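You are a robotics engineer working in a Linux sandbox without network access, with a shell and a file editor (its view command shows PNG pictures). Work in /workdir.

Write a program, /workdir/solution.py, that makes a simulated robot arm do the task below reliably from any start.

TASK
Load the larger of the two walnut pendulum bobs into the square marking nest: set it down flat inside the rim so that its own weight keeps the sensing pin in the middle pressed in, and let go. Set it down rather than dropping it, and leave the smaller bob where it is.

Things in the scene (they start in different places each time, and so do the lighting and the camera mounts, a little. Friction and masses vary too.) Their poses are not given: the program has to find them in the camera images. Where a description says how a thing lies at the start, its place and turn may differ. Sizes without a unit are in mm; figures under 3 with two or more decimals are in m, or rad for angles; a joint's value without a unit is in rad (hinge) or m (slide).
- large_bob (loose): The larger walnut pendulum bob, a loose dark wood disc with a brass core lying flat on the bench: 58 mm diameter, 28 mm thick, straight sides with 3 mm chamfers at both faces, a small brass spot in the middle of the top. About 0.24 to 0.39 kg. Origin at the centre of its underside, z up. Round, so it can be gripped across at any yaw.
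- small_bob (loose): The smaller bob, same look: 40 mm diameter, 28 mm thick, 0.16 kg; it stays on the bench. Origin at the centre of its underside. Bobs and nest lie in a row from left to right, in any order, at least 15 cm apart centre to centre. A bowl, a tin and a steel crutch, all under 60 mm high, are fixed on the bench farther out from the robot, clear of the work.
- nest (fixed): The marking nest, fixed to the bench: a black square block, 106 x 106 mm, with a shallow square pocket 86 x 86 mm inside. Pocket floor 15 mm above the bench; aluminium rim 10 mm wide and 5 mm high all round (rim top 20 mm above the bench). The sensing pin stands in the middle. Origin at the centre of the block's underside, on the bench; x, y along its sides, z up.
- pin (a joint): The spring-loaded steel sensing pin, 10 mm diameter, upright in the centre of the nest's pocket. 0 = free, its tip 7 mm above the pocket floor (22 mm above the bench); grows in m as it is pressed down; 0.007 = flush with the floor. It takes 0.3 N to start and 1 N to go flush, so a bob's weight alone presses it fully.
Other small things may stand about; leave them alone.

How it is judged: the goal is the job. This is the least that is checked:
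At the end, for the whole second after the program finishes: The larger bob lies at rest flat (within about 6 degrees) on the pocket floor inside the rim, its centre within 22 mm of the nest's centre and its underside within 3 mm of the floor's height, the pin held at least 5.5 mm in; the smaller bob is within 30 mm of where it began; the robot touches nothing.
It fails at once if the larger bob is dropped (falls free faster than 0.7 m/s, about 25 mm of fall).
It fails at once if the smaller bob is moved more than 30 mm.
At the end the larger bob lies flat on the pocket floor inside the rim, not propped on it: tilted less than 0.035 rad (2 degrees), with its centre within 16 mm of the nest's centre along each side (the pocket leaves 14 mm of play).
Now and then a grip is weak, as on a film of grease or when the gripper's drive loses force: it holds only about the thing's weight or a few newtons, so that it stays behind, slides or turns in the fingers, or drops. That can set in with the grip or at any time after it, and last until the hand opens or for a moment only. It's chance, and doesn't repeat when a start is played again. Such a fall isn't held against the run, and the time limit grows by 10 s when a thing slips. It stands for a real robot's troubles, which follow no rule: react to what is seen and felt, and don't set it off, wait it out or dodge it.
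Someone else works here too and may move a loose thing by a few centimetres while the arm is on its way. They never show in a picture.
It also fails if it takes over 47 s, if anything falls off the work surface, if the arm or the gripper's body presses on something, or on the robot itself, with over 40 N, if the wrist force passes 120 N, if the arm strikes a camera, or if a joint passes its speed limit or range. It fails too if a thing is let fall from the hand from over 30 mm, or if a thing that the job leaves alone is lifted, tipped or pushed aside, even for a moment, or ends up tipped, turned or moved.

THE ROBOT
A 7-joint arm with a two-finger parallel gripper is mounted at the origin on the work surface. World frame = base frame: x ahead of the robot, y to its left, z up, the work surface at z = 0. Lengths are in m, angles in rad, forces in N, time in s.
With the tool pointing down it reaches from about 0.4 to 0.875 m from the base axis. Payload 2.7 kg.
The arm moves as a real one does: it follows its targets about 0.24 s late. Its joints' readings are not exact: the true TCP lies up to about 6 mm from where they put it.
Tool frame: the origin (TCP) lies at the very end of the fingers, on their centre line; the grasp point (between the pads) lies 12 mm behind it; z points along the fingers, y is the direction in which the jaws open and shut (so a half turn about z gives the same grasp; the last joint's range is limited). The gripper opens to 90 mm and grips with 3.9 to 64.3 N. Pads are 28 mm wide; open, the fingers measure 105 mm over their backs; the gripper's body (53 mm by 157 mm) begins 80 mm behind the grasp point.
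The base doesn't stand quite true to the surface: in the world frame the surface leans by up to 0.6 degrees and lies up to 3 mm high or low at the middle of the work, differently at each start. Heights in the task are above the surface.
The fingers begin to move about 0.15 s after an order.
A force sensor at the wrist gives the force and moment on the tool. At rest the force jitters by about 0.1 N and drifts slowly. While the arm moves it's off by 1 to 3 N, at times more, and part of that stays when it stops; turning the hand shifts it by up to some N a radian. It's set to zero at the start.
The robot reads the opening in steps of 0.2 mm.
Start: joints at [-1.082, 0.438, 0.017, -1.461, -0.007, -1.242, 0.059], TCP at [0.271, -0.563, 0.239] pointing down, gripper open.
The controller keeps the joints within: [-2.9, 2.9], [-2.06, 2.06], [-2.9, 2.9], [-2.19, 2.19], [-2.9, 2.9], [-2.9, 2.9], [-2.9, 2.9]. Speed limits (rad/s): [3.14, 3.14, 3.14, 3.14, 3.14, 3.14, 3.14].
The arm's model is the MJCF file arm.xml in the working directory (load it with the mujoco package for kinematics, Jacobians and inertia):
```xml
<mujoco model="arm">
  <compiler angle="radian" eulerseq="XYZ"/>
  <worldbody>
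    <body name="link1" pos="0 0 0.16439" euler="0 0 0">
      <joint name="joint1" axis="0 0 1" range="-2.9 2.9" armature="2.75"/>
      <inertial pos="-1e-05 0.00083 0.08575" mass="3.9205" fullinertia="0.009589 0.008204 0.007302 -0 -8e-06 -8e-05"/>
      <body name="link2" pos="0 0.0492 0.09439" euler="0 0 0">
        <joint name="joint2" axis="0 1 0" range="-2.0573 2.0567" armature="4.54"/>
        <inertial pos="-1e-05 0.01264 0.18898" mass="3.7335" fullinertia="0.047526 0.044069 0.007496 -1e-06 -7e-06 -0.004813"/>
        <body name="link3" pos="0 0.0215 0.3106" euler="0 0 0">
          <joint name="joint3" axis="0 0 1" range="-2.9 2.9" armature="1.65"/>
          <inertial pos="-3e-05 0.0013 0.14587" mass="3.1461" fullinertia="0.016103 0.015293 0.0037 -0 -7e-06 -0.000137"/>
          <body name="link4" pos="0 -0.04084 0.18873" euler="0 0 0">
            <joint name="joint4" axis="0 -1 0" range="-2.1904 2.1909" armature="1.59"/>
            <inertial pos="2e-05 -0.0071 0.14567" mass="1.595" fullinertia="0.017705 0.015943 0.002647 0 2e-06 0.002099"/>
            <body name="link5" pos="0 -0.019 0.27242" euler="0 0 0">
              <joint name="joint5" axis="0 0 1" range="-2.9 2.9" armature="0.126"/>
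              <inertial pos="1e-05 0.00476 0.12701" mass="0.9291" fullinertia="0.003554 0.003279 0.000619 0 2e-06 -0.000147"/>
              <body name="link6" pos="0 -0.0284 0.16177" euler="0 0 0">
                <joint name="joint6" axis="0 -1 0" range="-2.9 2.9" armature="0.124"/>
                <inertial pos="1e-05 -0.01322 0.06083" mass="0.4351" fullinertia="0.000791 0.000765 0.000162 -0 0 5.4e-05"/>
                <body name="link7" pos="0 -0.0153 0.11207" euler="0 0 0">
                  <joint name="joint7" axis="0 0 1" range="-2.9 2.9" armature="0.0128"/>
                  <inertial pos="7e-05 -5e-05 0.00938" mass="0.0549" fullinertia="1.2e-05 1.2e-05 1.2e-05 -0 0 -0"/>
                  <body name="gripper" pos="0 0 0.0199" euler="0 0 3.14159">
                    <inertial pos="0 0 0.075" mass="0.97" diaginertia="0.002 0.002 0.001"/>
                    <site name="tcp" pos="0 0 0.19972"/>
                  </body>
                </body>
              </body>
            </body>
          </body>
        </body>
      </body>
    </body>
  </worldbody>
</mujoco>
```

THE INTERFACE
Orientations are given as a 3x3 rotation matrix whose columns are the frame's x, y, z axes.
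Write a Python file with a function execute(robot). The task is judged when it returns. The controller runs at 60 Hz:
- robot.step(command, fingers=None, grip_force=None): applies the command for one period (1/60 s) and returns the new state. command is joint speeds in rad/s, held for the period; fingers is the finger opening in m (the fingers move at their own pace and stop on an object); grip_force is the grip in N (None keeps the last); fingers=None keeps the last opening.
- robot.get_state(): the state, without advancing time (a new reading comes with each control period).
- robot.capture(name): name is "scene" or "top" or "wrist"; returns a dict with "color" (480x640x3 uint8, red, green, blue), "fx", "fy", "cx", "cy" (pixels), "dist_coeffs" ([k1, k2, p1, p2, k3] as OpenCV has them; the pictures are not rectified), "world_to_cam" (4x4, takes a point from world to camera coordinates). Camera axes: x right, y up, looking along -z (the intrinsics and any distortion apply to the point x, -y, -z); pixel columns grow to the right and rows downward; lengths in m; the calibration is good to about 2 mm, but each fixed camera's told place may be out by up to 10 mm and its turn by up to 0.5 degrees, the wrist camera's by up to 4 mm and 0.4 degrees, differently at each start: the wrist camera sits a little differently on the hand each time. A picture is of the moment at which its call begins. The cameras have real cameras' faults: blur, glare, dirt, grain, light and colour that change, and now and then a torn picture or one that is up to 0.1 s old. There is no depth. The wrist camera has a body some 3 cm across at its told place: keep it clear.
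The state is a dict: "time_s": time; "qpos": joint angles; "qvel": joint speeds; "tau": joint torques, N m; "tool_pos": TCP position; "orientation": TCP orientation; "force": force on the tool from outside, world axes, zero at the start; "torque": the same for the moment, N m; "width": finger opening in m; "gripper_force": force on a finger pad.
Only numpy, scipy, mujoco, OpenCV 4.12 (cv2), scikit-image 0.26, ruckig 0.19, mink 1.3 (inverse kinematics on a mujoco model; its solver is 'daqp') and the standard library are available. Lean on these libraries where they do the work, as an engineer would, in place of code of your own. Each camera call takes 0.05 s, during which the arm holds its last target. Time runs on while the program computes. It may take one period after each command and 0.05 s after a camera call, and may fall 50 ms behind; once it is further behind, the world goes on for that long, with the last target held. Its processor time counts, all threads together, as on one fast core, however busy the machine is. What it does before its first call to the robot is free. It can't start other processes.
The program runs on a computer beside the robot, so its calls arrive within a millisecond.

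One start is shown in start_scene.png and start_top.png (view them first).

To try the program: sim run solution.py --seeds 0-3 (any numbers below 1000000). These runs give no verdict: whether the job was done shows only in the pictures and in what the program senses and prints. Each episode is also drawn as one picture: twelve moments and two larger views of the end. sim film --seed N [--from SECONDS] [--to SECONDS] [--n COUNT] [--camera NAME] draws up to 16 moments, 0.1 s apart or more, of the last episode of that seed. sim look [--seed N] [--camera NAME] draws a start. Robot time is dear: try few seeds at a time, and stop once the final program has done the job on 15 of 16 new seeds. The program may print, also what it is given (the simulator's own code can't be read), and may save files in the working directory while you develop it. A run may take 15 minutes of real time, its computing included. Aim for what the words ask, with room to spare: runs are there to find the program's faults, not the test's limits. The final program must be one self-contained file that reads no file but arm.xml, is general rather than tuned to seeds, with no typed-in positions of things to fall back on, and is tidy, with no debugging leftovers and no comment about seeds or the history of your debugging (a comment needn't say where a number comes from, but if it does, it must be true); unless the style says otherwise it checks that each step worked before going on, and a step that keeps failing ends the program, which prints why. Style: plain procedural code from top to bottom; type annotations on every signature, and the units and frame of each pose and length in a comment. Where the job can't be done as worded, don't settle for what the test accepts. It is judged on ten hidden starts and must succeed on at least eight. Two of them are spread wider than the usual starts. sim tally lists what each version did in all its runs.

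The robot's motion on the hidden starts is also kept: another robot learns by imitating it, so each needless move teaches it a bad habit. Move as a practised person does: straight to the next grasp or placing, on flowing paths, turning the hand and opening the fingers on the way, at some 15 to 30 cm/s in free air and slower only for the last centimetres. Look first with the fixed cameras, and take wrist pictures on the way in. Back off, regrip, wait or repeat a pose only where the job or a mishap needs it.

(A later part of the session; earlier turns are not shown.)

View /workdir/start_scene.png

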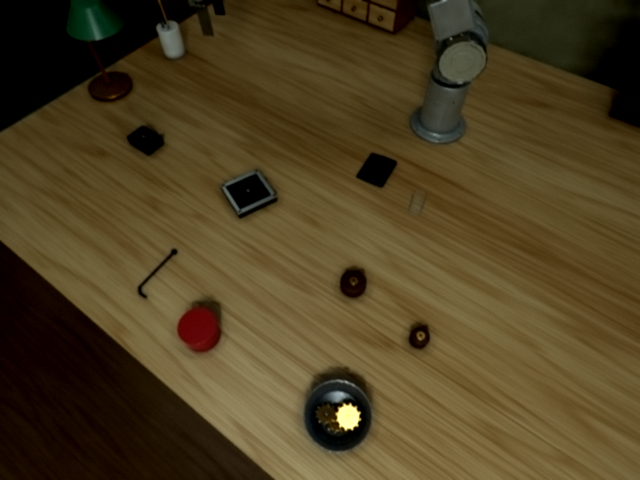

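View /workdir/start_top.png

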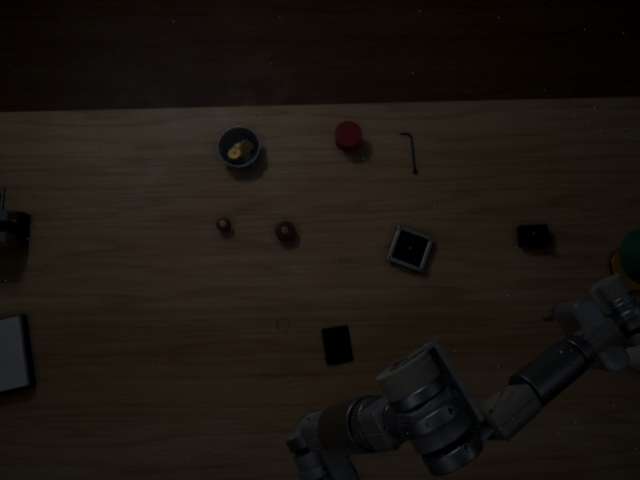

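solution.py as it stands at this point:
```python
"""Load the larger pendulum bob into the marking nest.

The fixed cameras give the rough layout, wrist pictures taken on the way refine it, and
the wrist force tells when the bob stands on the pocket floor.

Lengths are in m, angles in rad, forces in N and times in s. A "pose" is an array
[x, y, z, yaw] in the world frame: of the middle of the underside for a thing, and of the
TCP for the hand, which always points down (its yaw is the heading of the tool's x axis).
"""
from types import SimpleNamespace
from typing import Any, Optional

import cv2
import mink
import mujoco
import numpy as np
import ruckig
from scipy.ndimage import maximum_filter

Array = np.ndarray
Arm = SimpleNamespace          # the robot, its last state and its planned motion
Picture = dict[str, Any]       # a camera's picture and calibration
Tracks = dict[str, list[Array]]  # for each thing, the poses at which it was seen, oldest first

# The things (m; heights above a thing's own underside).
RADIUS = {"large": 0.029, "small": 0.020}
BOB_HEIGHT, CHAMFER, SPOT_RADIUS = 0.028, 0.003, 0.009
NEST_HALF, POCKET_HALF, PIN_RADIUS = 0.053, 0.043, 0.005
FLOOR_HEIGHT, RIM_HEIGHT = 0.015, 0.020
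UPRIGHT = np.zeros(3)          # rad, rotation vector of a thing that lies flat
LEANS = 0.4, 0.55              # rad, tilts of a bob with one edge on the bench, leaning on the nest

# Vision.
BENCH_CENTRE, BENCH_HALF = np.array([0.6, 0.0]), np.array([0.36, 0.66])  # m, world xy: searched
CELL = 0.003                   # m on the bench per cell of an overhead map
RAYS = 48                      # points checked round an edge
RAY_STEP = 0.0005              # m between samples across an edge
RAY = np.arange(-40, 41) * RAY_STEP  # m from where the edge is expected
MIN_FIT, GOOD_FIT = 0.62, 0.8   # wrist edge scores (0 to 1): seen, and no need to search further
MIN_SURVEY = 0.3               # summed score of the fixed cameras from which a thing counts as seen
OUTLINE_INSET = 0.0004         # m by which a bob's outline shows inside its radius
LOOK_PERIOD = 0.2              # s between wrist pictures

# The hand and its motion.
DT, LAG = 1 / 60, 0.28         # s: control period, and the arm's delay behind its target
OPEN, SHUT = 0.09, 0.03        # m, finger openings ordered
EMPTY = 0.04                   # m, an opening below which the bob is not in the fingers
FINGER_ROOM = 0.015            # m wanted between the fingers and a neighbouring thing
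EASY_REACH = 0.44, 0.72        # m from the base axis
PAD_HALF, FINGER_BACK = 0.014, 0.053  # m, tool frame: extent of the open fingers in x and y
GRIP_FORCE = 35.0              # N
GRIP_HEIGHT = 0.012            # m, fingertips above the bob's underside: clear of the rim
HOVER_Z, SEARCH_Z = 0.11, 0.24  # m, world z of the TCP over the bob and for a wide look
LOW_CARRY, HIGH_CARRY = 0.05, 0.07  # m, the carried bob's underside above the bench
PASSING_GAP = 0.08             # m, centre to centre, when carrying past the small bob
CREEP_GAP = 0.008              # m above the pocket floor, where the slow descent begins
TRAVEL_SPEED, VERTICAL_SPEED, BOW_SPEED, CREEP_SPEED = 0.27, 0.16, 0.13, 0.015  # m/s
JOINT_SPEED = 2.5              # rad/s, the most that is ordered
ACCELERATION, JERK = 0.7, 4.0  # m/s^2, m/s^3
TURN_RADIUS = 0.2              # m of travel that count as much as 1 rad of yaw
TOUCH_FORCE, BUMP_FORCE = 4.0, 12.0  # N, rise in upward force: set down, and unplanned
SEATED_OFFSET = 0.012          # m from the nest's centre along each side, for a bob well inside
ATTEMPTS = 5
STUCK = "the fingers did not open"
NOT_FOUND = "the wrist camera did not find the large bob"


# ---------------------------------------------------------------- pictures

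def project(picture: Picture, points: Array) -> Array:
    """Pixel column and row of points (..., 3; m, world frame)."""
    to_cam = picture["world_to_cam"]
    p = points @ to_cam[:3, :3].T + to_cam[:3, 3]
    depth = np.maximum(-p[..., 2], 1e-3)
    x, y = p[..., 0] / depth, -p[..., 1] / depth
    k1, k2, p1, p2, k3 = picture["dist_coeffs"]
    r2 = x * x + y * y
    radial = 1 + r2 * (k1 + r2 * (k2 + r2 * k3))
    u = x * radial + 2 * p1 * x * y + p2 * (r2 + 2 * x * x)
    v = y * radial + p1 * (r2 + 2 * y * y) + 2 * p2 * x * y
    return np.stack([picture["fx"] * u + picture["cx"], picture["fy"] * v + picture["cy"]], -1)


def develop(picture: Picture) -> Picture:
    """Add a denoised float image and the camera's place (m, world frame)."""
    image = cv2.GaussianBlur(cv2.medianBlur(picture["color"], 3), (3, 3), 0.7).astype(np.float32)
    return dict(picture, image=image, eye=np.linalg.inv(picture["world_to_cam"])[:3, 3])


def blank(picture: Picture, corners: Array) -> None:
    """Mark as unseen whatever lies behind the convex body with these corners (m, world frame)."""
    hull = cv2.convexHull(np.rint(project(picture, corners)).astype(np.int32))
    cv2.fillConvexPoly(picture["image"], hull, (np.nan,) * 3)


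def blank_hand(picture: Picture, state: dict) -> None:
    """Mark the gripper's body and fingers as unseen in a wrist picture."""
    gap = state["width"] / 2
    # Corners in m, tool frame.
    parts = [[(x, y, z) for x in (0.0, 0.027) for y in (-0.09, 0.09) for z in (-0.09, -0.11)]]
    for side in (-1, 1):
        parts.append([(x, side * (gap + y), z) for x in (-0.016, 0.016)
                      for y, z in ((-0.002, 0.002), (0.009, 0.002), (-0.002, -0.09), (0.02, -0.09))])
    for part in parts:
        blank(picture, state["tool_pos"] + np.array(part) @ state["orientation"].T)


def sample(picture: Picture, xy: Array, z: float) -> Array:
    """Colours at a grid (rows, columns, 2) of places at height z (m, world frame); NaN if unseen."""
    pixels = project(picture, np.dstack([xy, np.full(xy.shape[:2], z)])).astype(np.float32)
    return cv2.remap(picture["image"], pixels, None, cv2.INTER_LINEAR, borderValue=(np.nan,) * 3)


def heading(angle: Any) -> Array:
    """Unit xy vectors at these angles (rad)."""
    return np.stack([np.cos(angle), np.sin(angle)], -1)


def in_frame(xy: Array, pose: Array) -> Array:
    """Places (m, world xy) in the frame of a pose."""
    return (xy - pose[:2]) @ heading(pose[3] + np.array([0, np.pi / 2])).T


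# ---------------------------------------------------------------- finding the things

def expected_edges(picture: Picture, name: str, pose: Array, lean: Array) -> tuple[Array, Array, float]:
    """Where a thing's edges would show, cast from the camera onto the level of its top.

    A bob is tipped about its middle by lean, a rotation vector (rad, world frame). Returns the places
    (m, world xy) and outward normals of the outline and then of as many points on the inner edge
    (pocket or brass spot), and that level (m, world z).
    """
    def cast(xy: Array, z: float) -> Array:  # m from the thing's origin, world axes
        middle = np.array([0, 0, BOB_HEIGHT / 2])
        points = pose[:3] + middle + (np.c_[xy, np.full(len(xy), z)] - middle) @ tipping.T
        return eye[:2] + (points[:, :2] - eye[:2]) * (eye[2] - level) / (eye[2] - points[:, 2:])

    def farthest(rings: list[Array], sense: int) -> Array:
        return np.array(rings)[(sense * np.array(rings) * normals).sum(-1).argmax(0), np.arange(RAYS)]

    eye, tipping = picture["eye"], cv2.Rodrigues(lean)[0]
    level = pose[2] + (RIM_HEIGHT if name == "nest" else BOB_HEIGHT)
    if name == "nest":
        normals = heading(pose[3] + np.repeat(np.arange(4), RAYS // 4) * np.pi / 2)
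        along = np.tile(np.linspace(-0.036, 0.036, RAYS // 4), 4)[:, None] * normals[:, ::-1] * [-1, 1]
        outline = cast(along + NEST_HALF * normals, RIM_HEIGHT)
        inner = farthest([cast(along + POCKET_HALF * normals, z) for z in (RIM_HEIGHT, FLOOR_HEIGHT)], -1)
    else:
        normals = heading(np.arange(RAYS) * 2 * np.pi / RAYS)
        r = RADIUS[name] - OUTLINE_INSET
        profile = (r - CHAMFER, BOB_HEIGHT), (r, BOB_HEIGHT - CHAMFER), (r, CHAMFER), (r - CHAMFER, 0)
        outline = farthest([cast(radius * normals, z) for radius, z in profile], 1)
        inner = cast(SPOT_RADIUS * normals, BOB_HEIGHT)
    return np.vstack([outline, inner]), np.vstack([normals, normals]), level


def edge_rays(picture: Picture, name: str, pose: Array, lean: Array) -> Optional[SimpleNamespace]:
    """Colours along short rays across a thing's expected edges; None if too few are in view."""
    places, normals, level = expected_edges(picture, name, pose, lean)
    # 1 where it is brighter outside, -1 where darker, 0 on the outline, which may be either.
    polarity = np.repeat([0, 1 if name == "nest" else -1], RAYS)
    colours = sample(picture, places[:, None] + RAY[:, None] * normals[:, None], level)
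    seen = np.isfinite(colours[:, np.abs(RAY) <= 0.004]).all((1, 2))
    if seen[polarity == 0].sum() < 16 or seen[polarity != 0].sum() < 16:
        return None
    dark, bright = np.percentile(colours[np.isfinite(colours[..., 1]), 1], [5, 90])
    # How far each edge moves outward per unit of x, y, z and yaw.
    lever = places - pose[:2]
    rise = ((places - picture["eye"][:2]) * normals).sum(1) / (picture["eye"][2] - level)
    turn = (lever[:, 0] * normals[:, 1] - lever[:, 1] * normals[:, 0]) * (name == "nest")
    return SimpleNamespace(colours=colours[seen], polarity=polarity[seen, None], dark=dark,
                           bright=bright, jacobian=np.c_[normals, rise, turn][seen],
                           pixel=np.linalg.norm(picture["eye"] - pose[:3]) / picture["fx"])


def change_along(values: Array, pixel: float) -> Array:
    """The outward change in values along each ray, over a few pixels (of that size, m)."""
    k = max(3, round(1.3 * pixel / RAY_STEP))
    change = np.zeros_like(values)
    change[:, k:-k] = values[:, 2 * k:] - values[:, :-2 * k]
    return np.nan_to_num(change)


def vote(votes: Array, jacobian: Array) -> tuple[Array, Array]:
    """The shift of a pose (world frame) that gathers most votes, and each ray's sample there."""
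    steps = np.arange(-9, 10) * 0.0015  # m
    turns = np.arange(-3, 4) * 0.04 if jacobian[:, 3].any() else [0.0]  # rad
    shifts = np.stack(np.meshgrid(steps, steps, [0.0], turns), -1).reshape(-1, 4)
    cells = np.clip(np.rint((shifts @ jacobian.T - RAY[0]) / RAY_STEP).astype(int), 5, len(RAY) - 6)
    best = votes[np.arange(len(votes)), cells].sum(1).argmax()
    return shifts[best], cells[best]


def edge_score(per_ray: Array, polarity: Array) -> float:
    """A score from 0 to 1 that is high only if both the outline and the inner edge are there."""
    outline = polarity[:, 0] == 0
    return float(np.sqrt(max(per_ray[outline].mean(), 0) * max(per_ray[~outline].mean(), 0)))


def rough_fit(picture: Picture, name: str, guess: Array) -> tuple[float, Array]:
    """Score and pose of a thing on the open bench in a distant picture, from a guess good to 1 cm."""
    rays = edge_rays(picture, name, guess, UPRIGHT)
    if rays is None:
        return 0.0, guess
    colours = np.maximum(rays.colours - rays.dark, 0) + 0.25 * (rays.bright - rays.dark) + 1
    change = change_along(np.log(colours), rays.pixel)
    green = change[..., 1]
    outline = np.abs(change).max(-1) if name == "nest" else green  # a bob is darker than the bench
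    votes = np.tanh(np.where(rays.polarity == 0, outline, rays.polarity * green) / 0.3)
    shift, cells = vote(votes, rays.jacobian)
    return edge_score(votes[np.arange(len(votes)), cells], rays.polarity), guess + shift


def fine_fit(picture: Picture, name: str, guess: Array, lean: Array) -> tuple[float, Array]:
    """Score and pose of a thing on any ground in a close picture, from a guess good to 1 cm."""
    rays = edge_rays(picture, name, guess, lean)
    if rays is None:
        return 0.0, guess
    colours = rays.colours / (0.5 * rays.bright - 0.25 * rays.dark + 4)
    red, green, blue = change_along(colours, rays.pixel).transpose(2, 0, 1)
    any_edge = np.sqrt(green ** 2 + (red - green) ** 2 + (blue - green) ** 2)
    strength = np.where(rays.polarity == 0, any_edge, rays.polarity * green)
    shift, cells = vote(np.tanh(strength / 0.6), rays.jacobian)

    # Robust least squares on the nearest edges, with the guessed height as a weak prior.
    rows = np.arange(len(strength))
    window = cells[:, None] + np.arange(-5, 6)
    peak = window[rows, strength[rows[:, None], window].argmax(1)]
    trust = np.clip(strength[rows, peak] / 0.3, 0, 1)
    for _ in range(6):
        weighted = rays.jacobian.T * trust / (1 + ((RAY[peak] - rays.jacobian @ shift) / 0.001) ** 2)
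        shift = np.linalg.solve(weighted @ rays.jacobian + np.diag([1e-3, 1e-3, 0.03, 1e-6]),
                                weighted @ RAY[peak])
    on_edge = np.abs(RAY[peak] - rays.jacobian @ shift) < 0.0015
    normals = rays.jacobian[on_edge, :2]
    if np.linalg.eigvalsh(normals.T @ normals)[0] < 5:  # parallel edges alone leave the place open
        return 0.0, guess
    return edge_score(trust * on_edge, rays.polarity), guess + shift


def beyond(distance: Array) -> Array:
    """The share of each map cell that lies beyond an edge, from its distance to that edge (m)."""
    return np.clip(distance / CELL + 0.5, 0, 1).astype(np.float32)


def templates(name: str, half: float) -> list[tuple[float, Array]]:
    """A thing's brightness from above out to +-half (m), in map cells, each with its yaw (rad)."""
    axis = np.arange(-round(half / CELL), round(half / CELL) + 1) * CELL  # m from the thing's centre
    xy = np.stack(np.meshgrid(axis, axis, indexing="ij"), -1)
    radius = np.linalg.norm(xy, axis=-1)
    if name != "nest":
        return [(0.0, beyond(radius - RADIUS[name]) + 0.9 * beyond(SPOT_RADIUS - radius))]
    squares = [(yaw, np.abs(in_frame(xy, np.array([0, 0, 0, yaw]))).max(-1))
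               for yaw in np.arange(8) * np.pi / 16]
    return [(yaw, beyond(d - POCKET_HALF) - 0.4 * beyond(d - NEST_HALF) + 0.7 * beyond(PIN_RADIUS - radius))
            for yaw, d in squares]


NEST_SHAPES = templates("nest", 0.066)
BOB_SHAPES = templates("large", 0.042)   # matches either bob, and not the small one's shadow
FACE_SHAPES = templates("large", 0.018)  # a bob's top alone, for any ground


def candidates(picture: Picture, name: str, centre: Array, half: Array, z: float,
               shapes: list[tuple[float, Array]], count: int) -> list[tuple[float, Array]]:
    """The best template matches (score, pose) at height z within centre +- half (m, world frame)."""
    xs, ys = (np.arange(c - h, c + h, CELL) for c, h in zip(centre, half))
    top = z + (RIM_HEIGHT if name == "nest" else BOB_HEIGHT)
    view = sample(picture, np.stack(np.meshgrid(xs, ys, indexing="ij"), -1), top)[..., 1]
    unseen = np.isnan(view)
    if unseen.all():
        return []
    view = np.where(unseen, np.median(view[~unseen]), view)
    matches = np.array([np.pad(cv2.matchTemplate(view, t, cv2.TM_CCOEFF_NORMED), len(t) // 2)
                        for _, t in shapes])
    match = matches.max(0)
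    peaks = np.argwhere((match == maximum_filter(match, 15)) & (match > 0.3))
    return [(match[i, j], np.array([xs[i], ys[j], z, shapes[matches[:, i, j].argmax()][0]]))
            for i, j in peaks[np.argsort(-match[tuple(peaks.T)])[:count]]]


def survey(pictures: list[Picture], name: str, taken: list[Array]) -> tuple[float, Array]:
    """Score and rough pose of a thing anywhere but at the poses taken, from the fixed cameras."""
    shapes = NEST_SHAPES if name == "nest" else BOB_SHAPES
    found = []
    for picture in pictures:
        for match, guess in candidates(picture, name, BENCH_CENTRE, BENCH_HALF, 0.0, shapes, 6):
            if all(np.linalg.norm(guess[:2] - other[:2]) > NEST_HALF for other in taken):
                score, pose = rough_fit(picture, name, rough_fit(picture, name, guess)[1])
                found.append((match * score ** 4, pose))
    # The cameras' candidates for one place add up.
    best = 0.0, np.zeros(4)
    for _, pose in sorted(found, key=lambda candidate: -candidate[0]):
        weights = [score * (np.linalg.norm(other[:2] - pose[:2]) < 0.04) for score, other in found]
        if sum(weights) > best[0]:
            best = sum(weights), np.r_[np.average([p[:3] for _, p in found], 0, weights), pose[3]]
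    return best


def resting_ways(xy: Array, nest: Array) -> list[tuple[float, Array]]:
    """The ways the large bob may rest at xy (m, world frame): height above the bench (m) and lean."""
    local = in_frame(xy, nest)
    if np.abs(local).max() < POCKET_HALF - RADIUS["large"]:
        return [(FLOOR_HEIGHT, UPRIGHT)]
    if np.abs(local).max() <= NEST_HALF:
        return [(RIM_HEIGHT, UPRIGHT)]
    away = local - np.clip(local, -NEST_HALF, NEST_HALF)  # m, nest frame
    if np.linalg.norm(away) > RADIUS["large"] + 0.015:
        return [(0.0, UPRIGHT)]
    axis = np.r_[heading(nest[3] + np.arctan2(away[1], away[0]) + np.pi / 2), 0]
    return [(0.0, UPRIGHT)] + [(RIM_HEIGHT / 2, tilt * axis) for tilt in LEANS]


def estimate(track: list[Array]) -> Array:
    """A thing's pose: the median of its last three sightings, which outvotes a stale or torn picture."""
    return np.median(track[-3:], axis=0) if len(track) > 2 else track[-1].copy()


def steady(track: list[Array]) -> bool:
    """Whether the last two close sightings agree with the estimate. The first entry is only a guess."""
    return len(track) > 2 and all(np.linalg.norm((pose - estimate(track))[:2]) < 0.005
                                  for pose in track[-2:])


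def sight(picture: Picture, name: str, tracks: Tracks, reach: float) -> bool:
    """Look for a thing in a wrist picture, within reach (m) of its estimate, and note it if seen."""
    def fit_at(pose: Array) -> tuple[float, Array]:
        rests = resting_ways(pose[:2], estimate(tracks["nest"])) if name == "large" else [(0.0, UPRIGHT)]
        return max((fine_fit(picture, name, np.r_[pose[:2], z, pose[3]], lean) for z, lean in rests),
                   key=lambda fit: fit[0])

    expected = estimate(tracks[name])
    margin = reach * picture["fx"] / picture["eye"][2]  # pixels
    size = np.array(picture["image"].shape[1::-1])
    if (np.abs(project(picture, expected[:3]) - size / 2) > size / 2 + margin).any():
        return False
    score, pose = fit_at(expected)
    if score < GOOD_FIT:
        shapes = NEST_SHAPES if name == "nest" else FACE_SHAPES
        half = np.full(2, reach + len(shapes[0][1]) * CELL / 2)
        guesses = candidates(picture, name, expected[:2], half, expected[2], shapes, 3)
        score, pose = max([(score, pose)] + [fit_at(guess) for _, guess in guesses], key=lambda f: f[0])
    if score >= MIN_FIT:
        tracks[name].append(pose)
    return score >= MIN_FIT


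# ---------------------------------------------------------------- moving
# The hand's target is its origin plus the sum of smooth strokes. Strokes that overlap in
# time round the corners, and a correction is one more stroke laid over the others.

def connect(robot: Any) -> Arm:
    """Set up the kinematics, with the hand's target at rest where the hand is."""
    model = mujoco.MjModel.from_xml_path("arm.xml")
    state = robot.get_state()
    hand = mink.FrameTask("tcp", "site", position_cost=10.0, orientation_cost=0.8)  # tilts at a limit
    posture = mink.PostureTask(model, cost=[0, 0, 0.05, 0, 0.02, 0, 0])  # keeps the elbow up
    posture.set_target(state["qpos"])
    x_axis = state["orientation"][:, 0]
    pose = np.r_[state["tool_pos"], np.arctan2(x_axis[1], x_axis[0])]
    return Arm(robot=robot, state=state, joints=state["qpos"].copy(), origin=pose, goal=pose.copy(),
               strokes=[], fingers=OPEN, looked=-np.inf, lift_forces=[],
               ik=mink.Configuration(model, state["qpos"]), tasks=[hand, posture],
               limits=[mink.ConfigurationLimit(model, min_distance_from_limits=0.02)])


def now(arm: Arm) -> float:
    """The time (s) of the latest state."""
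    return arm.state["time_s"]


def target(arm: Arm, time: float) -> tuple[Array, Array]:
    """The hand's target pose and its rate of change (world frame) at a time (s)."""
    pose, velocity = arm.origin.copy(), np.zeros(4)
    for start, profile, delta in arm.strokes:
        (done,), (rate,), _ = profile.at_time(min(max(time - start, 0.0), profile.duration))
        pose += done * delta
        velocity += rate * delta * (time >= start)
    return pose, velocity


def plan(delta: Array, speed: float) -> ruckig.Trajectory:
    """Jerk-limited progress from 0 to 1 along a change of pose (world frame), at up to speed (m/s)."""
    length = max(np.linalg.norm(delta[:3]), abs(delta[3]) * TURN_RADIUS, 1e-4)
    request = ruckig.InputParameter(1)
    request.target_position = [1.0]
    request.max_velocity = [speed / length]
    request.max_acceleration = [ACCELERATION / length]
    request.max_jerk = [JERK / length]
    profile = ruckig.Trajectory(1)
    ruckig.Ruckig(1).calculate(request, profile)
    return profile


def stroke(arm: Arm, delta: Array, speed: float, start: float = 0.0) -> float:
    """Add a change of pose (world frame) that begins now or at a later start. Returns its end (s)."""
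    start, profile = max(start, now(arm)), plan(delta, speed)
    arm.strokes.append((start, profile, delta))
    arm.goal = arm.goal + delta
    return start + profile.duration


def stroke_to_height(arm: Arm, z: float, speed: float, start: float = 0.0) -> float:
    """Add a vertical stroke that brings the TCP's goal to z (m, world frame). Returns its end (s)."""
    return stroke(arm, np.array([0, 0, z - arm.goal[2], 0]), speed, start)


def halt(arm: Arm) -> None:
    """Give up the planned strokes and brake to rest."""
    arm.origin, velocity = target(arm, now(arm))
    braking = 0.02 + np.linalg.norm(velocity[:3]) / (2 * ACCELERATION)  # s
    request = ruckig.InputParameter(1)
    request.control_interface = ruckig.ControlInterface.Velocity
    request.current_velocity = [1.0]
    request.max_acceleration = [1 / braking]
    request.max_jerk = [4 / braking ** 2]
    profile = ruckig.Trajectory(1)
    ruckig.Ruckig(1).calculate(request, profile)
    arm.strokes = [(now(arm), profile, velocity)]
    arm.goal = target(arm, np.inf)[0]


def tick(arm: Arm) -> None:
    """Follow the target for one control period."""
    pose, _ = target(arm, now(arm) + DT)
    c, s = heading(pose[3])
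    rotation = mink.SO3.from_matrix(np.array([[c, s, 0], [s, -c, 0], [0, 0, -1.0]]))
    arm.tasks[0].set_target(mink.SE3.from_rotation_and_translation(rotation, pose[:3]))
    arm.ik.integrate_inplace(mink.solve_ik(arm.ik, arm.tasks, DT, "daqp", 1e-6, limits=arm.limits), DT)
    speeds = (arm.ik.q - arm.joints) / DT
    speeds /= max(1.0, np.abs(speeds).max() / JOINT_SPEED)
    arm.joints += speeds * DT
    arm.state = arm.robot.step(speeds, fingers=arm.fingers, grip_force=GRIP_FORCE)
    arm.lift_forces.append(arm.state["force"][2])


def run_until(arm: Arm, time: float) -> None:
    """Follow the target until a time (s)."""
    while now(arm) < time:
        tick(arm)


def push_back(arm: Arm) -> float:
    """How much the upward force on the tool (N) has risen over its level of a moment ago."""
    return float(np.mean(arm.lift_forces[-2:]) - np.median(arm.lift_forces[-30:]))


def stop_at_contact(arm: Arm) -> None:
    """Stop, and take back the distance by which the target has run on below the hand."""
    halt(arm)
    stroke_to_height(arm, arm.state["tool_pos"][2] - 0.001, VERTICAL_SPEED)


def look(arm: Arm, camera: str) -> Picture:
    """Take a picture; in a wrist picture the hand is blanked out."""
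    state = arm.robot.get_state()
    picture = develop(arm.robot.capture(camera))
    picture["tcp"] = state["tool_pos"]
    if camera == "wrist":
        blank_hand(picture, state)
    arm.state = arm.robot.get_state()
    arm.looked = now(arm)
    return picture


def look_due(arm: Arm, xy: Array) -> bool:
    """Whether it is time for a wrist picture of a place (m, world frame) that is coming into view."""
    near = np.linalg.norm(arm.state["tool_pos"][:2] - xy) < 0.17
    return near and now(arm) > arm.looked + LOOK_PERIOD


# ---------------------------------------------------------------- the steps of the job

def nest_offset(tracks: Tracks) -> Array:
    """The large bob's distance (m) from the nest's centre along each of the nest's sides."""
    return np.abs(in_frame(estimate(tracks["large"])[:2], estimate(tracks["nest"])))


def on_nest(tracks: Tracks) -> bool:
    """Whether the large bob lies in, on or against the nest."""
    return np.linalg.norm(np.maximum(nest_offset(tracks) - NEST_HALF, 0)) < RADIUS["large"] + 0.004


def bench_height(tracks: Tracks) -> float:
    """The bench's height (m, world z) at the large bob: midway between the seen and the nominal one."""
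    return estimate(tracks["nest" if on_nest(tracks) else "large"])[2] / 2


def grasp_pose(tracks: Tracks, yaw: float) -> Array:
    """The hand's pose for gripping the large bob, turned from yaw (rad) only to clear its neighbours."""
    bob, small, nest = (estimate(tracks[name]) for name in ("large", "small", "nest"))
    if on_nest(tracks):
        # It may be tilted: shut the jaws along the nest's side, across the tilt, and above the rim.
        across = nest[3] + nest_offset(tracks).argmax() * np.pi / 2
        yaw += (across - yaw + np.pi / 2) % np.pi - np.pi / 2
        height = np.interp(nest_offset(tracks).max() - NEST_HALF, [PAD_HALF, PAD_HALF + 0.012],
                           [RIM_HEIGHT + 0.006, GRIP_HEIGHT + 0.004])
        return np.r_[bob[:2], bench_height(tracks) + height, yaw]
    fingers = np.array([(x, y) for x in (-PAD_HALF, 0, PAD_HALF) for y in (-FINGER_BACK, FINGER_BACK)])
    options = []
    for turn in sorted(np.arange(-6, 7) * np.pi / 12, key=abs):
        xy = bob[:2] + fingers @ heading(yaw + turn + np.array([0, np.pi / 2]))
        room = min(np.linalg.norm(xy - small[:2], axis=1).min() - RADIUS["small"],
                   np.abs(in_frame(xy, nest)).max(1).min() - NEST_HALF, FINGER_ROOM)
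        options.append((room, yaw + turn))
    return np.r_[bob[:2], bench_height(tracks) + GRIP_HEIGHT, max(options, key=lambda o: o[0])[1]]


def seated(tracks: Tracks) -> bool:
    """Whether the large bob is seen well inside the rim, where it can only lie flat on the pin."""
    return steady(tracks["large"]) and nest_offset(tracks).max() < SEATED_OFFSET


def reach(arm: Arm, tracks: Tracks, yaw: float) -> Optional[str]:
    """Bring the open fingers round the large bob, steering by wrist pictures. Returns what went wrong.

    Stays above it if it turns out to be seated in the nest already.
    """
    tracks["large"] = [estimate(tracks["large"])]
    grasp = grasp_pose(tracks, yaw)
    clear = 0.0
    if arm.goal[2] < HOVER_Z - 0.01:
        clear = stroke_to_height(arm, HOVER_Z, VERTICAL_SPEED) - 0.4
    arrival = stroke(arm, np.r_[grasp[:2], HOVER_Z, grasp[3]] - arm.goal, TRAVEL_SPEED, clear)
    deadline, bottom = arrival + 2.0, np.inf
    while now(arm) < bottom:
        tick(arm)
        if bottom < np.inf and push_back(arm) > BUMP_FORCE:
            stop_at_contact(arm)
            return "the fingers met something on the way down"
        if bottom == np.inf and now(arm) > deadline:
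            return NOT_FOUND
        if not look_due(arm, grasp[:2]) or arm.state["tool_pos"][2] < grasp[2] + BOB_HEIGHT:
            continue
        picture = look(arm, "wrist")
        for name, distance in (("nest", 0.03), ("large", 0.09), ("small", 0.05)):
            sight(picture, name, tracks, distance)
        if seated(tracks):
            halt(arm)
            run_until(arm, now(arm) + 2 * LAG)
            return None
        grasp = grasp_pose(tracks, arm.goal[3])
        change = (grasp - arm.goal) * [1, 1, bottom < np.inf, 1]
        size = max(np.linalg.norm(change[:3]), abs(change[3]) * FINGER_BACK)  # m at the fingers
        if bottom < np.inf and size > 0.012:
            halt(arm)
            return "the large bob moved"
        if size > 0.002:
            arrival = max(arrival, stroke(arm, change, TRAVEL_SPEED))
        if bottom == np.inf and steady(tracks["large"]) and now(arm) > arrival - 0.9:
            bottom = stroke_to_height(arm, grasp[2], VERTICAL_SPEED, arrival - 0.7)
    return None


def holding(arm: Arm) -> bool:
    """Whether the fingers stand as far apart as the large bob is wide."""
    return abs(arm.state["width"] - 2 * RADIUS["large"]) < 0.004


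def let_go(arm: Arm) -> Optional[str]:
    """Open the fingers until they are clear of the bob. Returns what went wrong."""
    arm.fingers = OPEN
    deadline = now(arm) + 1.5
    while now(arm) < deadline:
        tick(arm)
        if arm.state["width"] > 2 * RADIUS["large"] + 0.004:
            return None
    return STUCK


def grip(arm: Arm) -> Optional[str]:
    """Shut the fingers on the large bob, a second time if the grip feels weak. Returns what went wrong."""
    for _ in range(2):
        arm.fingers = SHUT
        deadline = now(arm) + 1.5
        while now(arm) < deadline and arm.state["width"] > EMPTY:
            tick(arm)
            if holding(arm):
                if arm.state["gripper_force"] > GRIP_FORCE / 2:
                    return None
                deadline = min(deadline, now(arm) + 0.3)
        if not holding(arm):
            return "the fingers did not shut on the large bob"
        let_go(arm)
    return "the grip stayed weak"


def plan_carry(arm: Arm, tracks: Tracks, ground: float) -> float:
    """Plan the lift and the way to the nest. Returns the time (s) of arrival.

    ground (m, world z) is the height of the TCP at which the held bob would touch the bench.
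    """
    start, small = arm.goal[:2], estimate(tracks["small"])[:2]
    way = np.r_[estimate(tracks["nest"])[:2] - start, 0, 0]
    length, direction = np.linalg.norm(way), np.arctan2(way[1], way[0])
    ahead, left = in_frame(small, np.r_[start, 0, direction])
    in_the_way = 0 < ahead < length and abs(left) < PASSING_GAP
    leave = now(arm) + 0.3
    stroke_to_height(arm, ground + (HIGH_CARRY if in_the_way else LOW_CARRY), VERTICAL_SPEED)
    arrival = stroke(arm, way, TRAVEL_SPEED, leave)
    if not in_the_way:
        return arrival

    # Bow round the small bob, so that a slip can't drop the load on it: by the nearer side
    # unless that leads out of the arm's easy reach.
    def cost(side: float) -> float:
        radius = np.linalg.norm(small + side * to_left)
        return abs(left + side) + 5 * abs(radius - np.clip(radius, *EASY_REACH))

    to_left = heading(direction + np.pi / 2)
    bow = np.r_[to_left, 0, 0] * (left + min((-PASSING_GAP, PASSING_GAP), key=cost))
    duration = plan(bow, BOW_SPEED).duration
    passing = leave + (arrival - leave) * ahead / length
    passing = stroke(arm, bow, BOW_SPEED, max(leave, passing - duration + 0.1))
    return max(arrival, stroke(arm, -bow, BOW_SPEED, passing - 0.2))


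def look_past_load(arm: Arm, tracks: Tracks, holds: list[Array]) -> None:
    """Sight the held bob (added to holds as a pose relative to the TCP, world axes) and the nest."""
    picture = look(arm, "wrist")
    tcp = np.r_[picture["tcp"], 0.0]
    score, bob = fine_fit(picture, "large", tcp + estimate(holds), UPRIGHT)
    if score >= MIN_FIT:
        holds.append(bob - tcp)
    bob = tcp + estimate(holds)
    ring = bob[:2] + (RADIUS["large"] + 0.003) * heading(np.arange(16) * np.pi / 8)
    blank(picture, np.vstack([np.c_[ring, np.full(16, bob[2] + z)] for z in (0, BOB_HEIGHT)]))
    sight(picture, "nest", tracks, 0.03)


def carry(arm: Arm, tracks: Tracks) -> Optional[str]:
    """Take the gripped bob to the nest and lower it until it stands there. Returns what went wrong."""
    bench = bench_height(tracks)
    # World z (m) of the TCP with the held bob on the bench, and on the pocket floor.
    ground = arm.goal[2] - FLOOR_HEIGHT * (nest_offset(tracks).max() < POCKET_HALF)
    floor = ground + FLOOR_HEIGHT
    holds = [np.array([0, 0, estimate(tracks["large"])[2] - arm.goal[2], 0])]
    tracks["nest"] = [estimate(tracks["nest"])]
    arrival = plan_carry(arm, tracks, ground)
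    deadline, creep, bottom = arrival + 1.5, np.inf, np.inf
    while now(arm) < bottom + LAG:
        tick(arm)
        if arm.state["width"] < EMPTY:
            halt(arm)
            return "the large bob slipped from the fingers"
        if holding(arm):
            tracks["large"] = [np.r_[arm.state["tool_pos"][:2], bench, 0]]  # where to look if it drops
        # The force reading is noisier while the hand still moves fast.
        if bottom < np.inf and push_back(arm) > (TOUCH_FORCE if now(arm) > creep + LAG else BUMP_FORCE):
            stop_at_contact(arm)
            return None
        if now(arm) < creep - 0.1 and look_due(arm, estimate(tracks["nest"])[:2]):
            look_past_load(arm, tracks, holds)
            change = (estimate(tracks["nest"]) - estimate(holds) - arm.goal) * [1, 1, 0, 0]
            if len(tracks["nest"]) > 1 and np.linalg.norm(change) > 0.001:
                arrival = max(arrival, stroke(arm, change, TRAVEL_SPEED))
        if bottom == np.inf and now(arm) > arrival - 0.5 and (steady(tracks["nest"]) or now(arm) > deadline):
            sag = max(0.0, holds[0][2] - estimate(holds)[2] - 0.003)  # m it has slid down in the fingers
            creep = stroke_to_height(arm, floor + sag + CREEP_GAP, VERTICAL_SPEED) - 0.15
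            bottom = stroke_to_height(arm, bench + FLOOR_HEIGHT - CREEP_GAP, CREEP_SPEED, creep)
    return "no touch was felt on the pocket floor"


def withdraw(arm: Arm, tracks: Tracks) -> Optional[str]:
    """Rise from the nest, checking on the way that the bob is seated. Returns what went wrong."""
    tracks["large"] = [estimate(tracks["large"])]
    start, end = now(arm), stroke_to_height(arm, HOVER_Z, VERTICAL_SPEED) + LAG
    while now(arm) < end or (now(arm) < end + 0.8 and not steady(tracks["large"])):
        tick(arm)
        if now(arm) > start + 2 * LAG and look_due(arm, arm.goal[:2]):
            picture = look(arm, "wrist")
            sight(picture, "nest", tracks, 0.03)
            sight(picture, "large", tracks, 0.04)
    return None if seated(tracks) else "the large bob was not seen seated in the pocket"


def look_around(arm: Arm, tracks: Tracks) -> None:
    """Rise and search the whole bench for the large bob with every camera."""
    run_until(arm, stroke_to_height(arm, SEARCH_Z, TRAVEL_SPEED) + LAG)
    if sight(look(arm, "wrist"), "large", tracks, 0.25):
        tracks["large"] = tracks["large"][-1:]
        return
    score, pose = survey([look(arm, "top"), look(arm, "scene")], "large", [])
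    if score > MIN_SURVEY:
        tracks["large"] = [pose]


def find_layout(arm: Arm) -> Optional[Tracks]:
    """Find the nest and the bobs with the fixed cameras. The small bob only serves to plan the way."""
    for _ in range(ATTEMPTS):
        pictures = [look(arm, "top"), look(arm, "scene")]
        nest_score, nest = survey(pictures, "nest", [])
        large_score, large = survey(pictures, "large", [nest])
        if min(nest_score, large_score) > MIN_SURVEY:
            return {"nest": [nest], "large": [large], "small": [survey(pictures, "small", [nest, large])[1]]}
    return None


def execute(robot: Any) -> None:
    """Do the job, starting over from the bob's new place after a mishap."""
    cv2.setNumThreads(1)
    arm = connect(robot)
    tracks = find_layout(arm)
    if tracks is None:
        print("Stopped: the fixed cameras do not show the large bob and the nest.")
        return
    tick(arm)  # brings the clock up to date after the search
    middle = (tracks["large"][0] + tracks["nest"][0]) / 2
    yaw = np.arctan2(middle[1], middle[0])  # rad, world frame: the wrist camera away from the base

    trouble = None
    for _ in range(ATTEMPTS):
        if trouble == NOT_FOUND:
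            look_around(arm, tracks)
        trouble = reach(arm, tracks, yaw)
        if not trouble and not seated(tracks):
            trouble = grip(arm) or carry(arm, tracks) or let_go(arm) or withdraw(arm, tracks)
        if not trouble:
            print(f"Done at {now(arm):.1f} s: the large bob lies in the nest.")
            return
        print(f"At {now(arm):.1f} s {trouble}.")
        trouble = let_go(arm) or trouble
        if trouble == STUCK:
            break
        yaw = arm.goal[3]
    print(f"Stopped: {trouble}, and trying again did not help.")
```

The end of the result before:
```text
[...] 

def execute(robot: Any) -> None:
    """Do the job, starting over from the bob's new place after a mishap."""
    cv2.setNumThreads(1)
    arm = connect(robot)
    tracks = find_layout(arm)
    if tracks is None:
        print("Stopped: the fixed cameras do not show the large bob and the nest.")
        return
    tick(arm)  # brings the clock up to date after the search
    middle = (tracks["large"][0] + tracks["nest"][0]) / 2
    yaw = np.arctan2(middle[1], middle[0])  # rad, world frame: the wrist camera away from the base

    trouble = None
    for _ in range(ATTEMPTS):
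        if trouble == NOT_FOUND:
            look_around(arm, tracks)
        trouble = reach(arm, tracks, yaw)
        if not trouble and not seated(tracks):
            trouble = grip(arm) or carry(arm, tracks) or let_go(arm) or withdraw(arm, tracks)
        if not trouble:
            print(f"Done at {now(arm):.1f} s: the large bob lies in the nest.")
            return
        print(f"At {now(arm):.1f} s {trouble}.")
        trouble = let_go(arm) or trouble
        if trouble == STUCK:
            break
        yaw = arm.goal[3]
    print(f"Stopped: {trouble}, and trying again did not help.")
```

```bash
cd /workdir; python - <<'E'
s=open('solution.py').read()
s=s.replace('f"Stopped: {trouble}, and trying again did not help."','f"Stopped without the job done: {trouble}."')
s=s.replace('''        if bottom == np.inf and now(arm) > arrival - 0.5 and''','''        # If the load hides the nest, go by its earlier estimate: the seating is checked afterwards.
        if bottom == np.inf and now(arm) > arrival - 0.5 and''')
s=s.replace("# matches either bob, and not the small one's shadow","# matches either bob; the edge fit tells them apart")
open('solution.py','w').write(s)
E
sim run solution.py --seeds 100-107 | tee r1.txt | grep -v -e drawn -e printed:; sim run solution.py --seeds 108-115 | tee r2.txt | grep -v -e drawn -e printed:
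cat > ends.py <<'E'
import re,sys,cv2,numpy as np
fs=[m for f in sys.argv[1:] for m in re.findall(r'picture: (\S+)',open(f).read())]
ims=[]
for f in fs:
    im=cv2.resize(cv2.imread(f)[675:,:600],(480,360));cv2.putText(im,f.split('_')[-1][:-4],(380,30),0,1,(0,255,255),2);ims.append(im)
ims+=[ims[0]*0]*(-len(ims)%4)
cv2.imwrite('m.png',np.vstack([np.hstack(ims[i:i+4]) for i in range(0,len(ims),4)]))
E
python ends.py r1.txt r2.txt
```

View /workdir/m.png

```text
seed 100: ran (10.67 s, 0.23 s of it while the program computed)
  peaks (forces smoothed over 0.04 s; joint_speed as a share of its limit): {'wrist_N': 5.06, 'joint_speed': 0.14}
    Done at 9.4 s: the large bob lies in the nest.
seed 101: ran (15.94 s, 0.21 s of it while the program computed)
  peaks (forces smoothed over 0.04 s; joint_speed as a share of its limit): {'wrist_N': 8.35, 'joint_speed': 0.25}
    At 5.0 s the large bob slipped from the fingers.
    At 7.9 s the large bob slipped from the fingers.
    Done at 14.6 s: the large bob lies in the nest.
seed 102: ran (12.04 s, 0.19 s of it while the program computed)
  peaks (forces smoothed over 0.04 s; joint_speed as a share of its limit): {'wrist_N': 4.13, 'joint_speed': 0.18}; upsets: ['large_bob was moved 26 mm at 3.7 s']
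    Done at 10.7 s: the large bob lies in the nest.
seed 103: ran (10.49 s, 0.19 s of it while the program computed)
  peaks (forces smoothed over 0.04 s; joint_speed as a share of its limit): {'wrist_N': 14.92, 'joint_speed': 0.16}; upsets: ['large_bob was moved 18 mm at 1.5 s']
    Done at 9.2 s: the large bob lies in the nest.
seed 104: ran (11.88 s, 0.18 s of it while the program computed)
  peaks (forces smoothed over 0.04 s; joint_speed as a share of its limit): {'wrist_N': 9.33, 'joint_speed': 0.18}
    Done at 10.6 s: the large bob lies in the nest.
seed 105: ran (9.7 s, 0.18 s of it while the program computed)
  peaks (forces smoothed over 0.04 s; joint_speed as a share of its limit): {'wrist_N': 15.94, 'joint_speed': 0.15}; upsets: ['large_bob was moved 29 mm at 2.2 s']
    Done at 8.4 s: the large bob lies in the nest.
seed 106: ran (9.96 s, 0.21 s of it while the program computed)
  peaks (forces smoothed over 0.04 s; joint_speed as a share of its limit): {'wrist_N': 17.03, 'joint_speed': 0.17}
    Done at 8.7 s: the large bob lies in the nest.
seed 107: ran (10.01 s, 0.21 s of it while the program computed)
  peaks (forces smoothed over 0.04 s; joint_speed as a share of its limit): {'wrist_N': 26.11, 'joint_speed': 0.2}
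    Done at 8.7 s: the large bob lies in the nest.
8 run
seed 108: ran (10.16 s, 0.28 s of it while the program computed)
  peaks (forces smoothed over 0.04 s; joint_speed as a share of its limit): {'wrist_N': 23.18, 'joint_speed': 0.18}; upsets: ['large_bob was moved 27 mm at 2.3 s']
    Done at 8.9 s: the large bob lies in the nest.
seed 109: ran (10.33 s, 0.22 s of it while the program computed)
  peaks (forces smoothed over 0.04 s; joint_speed as a share of its limit): {'wrist_N': 17.03, 'joint_speed': 0.18}
    Done at 9.0 s: the large bob lies in the nest.
seed 110: ran (10.08 s, 0.23 s of it while the program computed)
  peaks (forces smoothed over 0.04 s; joint_speed as a share of its limit): {'wrist_N': 24.75, 'joint_speed': 0.19}
    Done at 8.8 s: the large bob lies in the nest.
seed 111: ran (10.22 s, 0.26 s of it while the program computed)
  peaks (forces smoothed over 0.04 s; joint_speed as a share of its limit): {'wrist_N': 27.59, 'joint_speed': 0.19}
    Done at 8.9 s: the large bob lies in the nest.
seed 112: ran (14.91 s, 0.19 s of it while the program computed)
  peaks (forces smoothed over 0.04 s; joint_speed as a share of its limit): {'wrist_N': 15.29, 'joint_speed': 0.47}
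    At 6.0 s the large bob slipped from the fingers.
    Done at 13.6 s: the large bob lies in the nest.
seed 113: ran (10.37 s, 0.21 s of it while the program computed)
  peaks (forces smoothed over 0.04 s; joint_speed as a share of its limit): {'wrist_N': 18.69, 'joint_speed': 0.19}
    Done at 9.1 s: the large bob lies in the nest.
seed 114: ran (9.69 s, 0.24 s of it while the program computed)
  peaks (forces smoothed over 0.04 s; joint_speed as a share of its limit): {'wrist_N': 18.18, 'joint_speed': 0.16}
    Done at 8.4 s: the large bob lies in the nest.
seed 115: ran (10.87 s, 0.23 s of it while the program computed)
  peaks (forces smoothed over 0.04 s; joint_speed as a share of its limit): {'wrist_N': 23.02, 'joint_speed': 0.22}
    Done at 9.6 s: the large bob lies in the nest.
8 run
```

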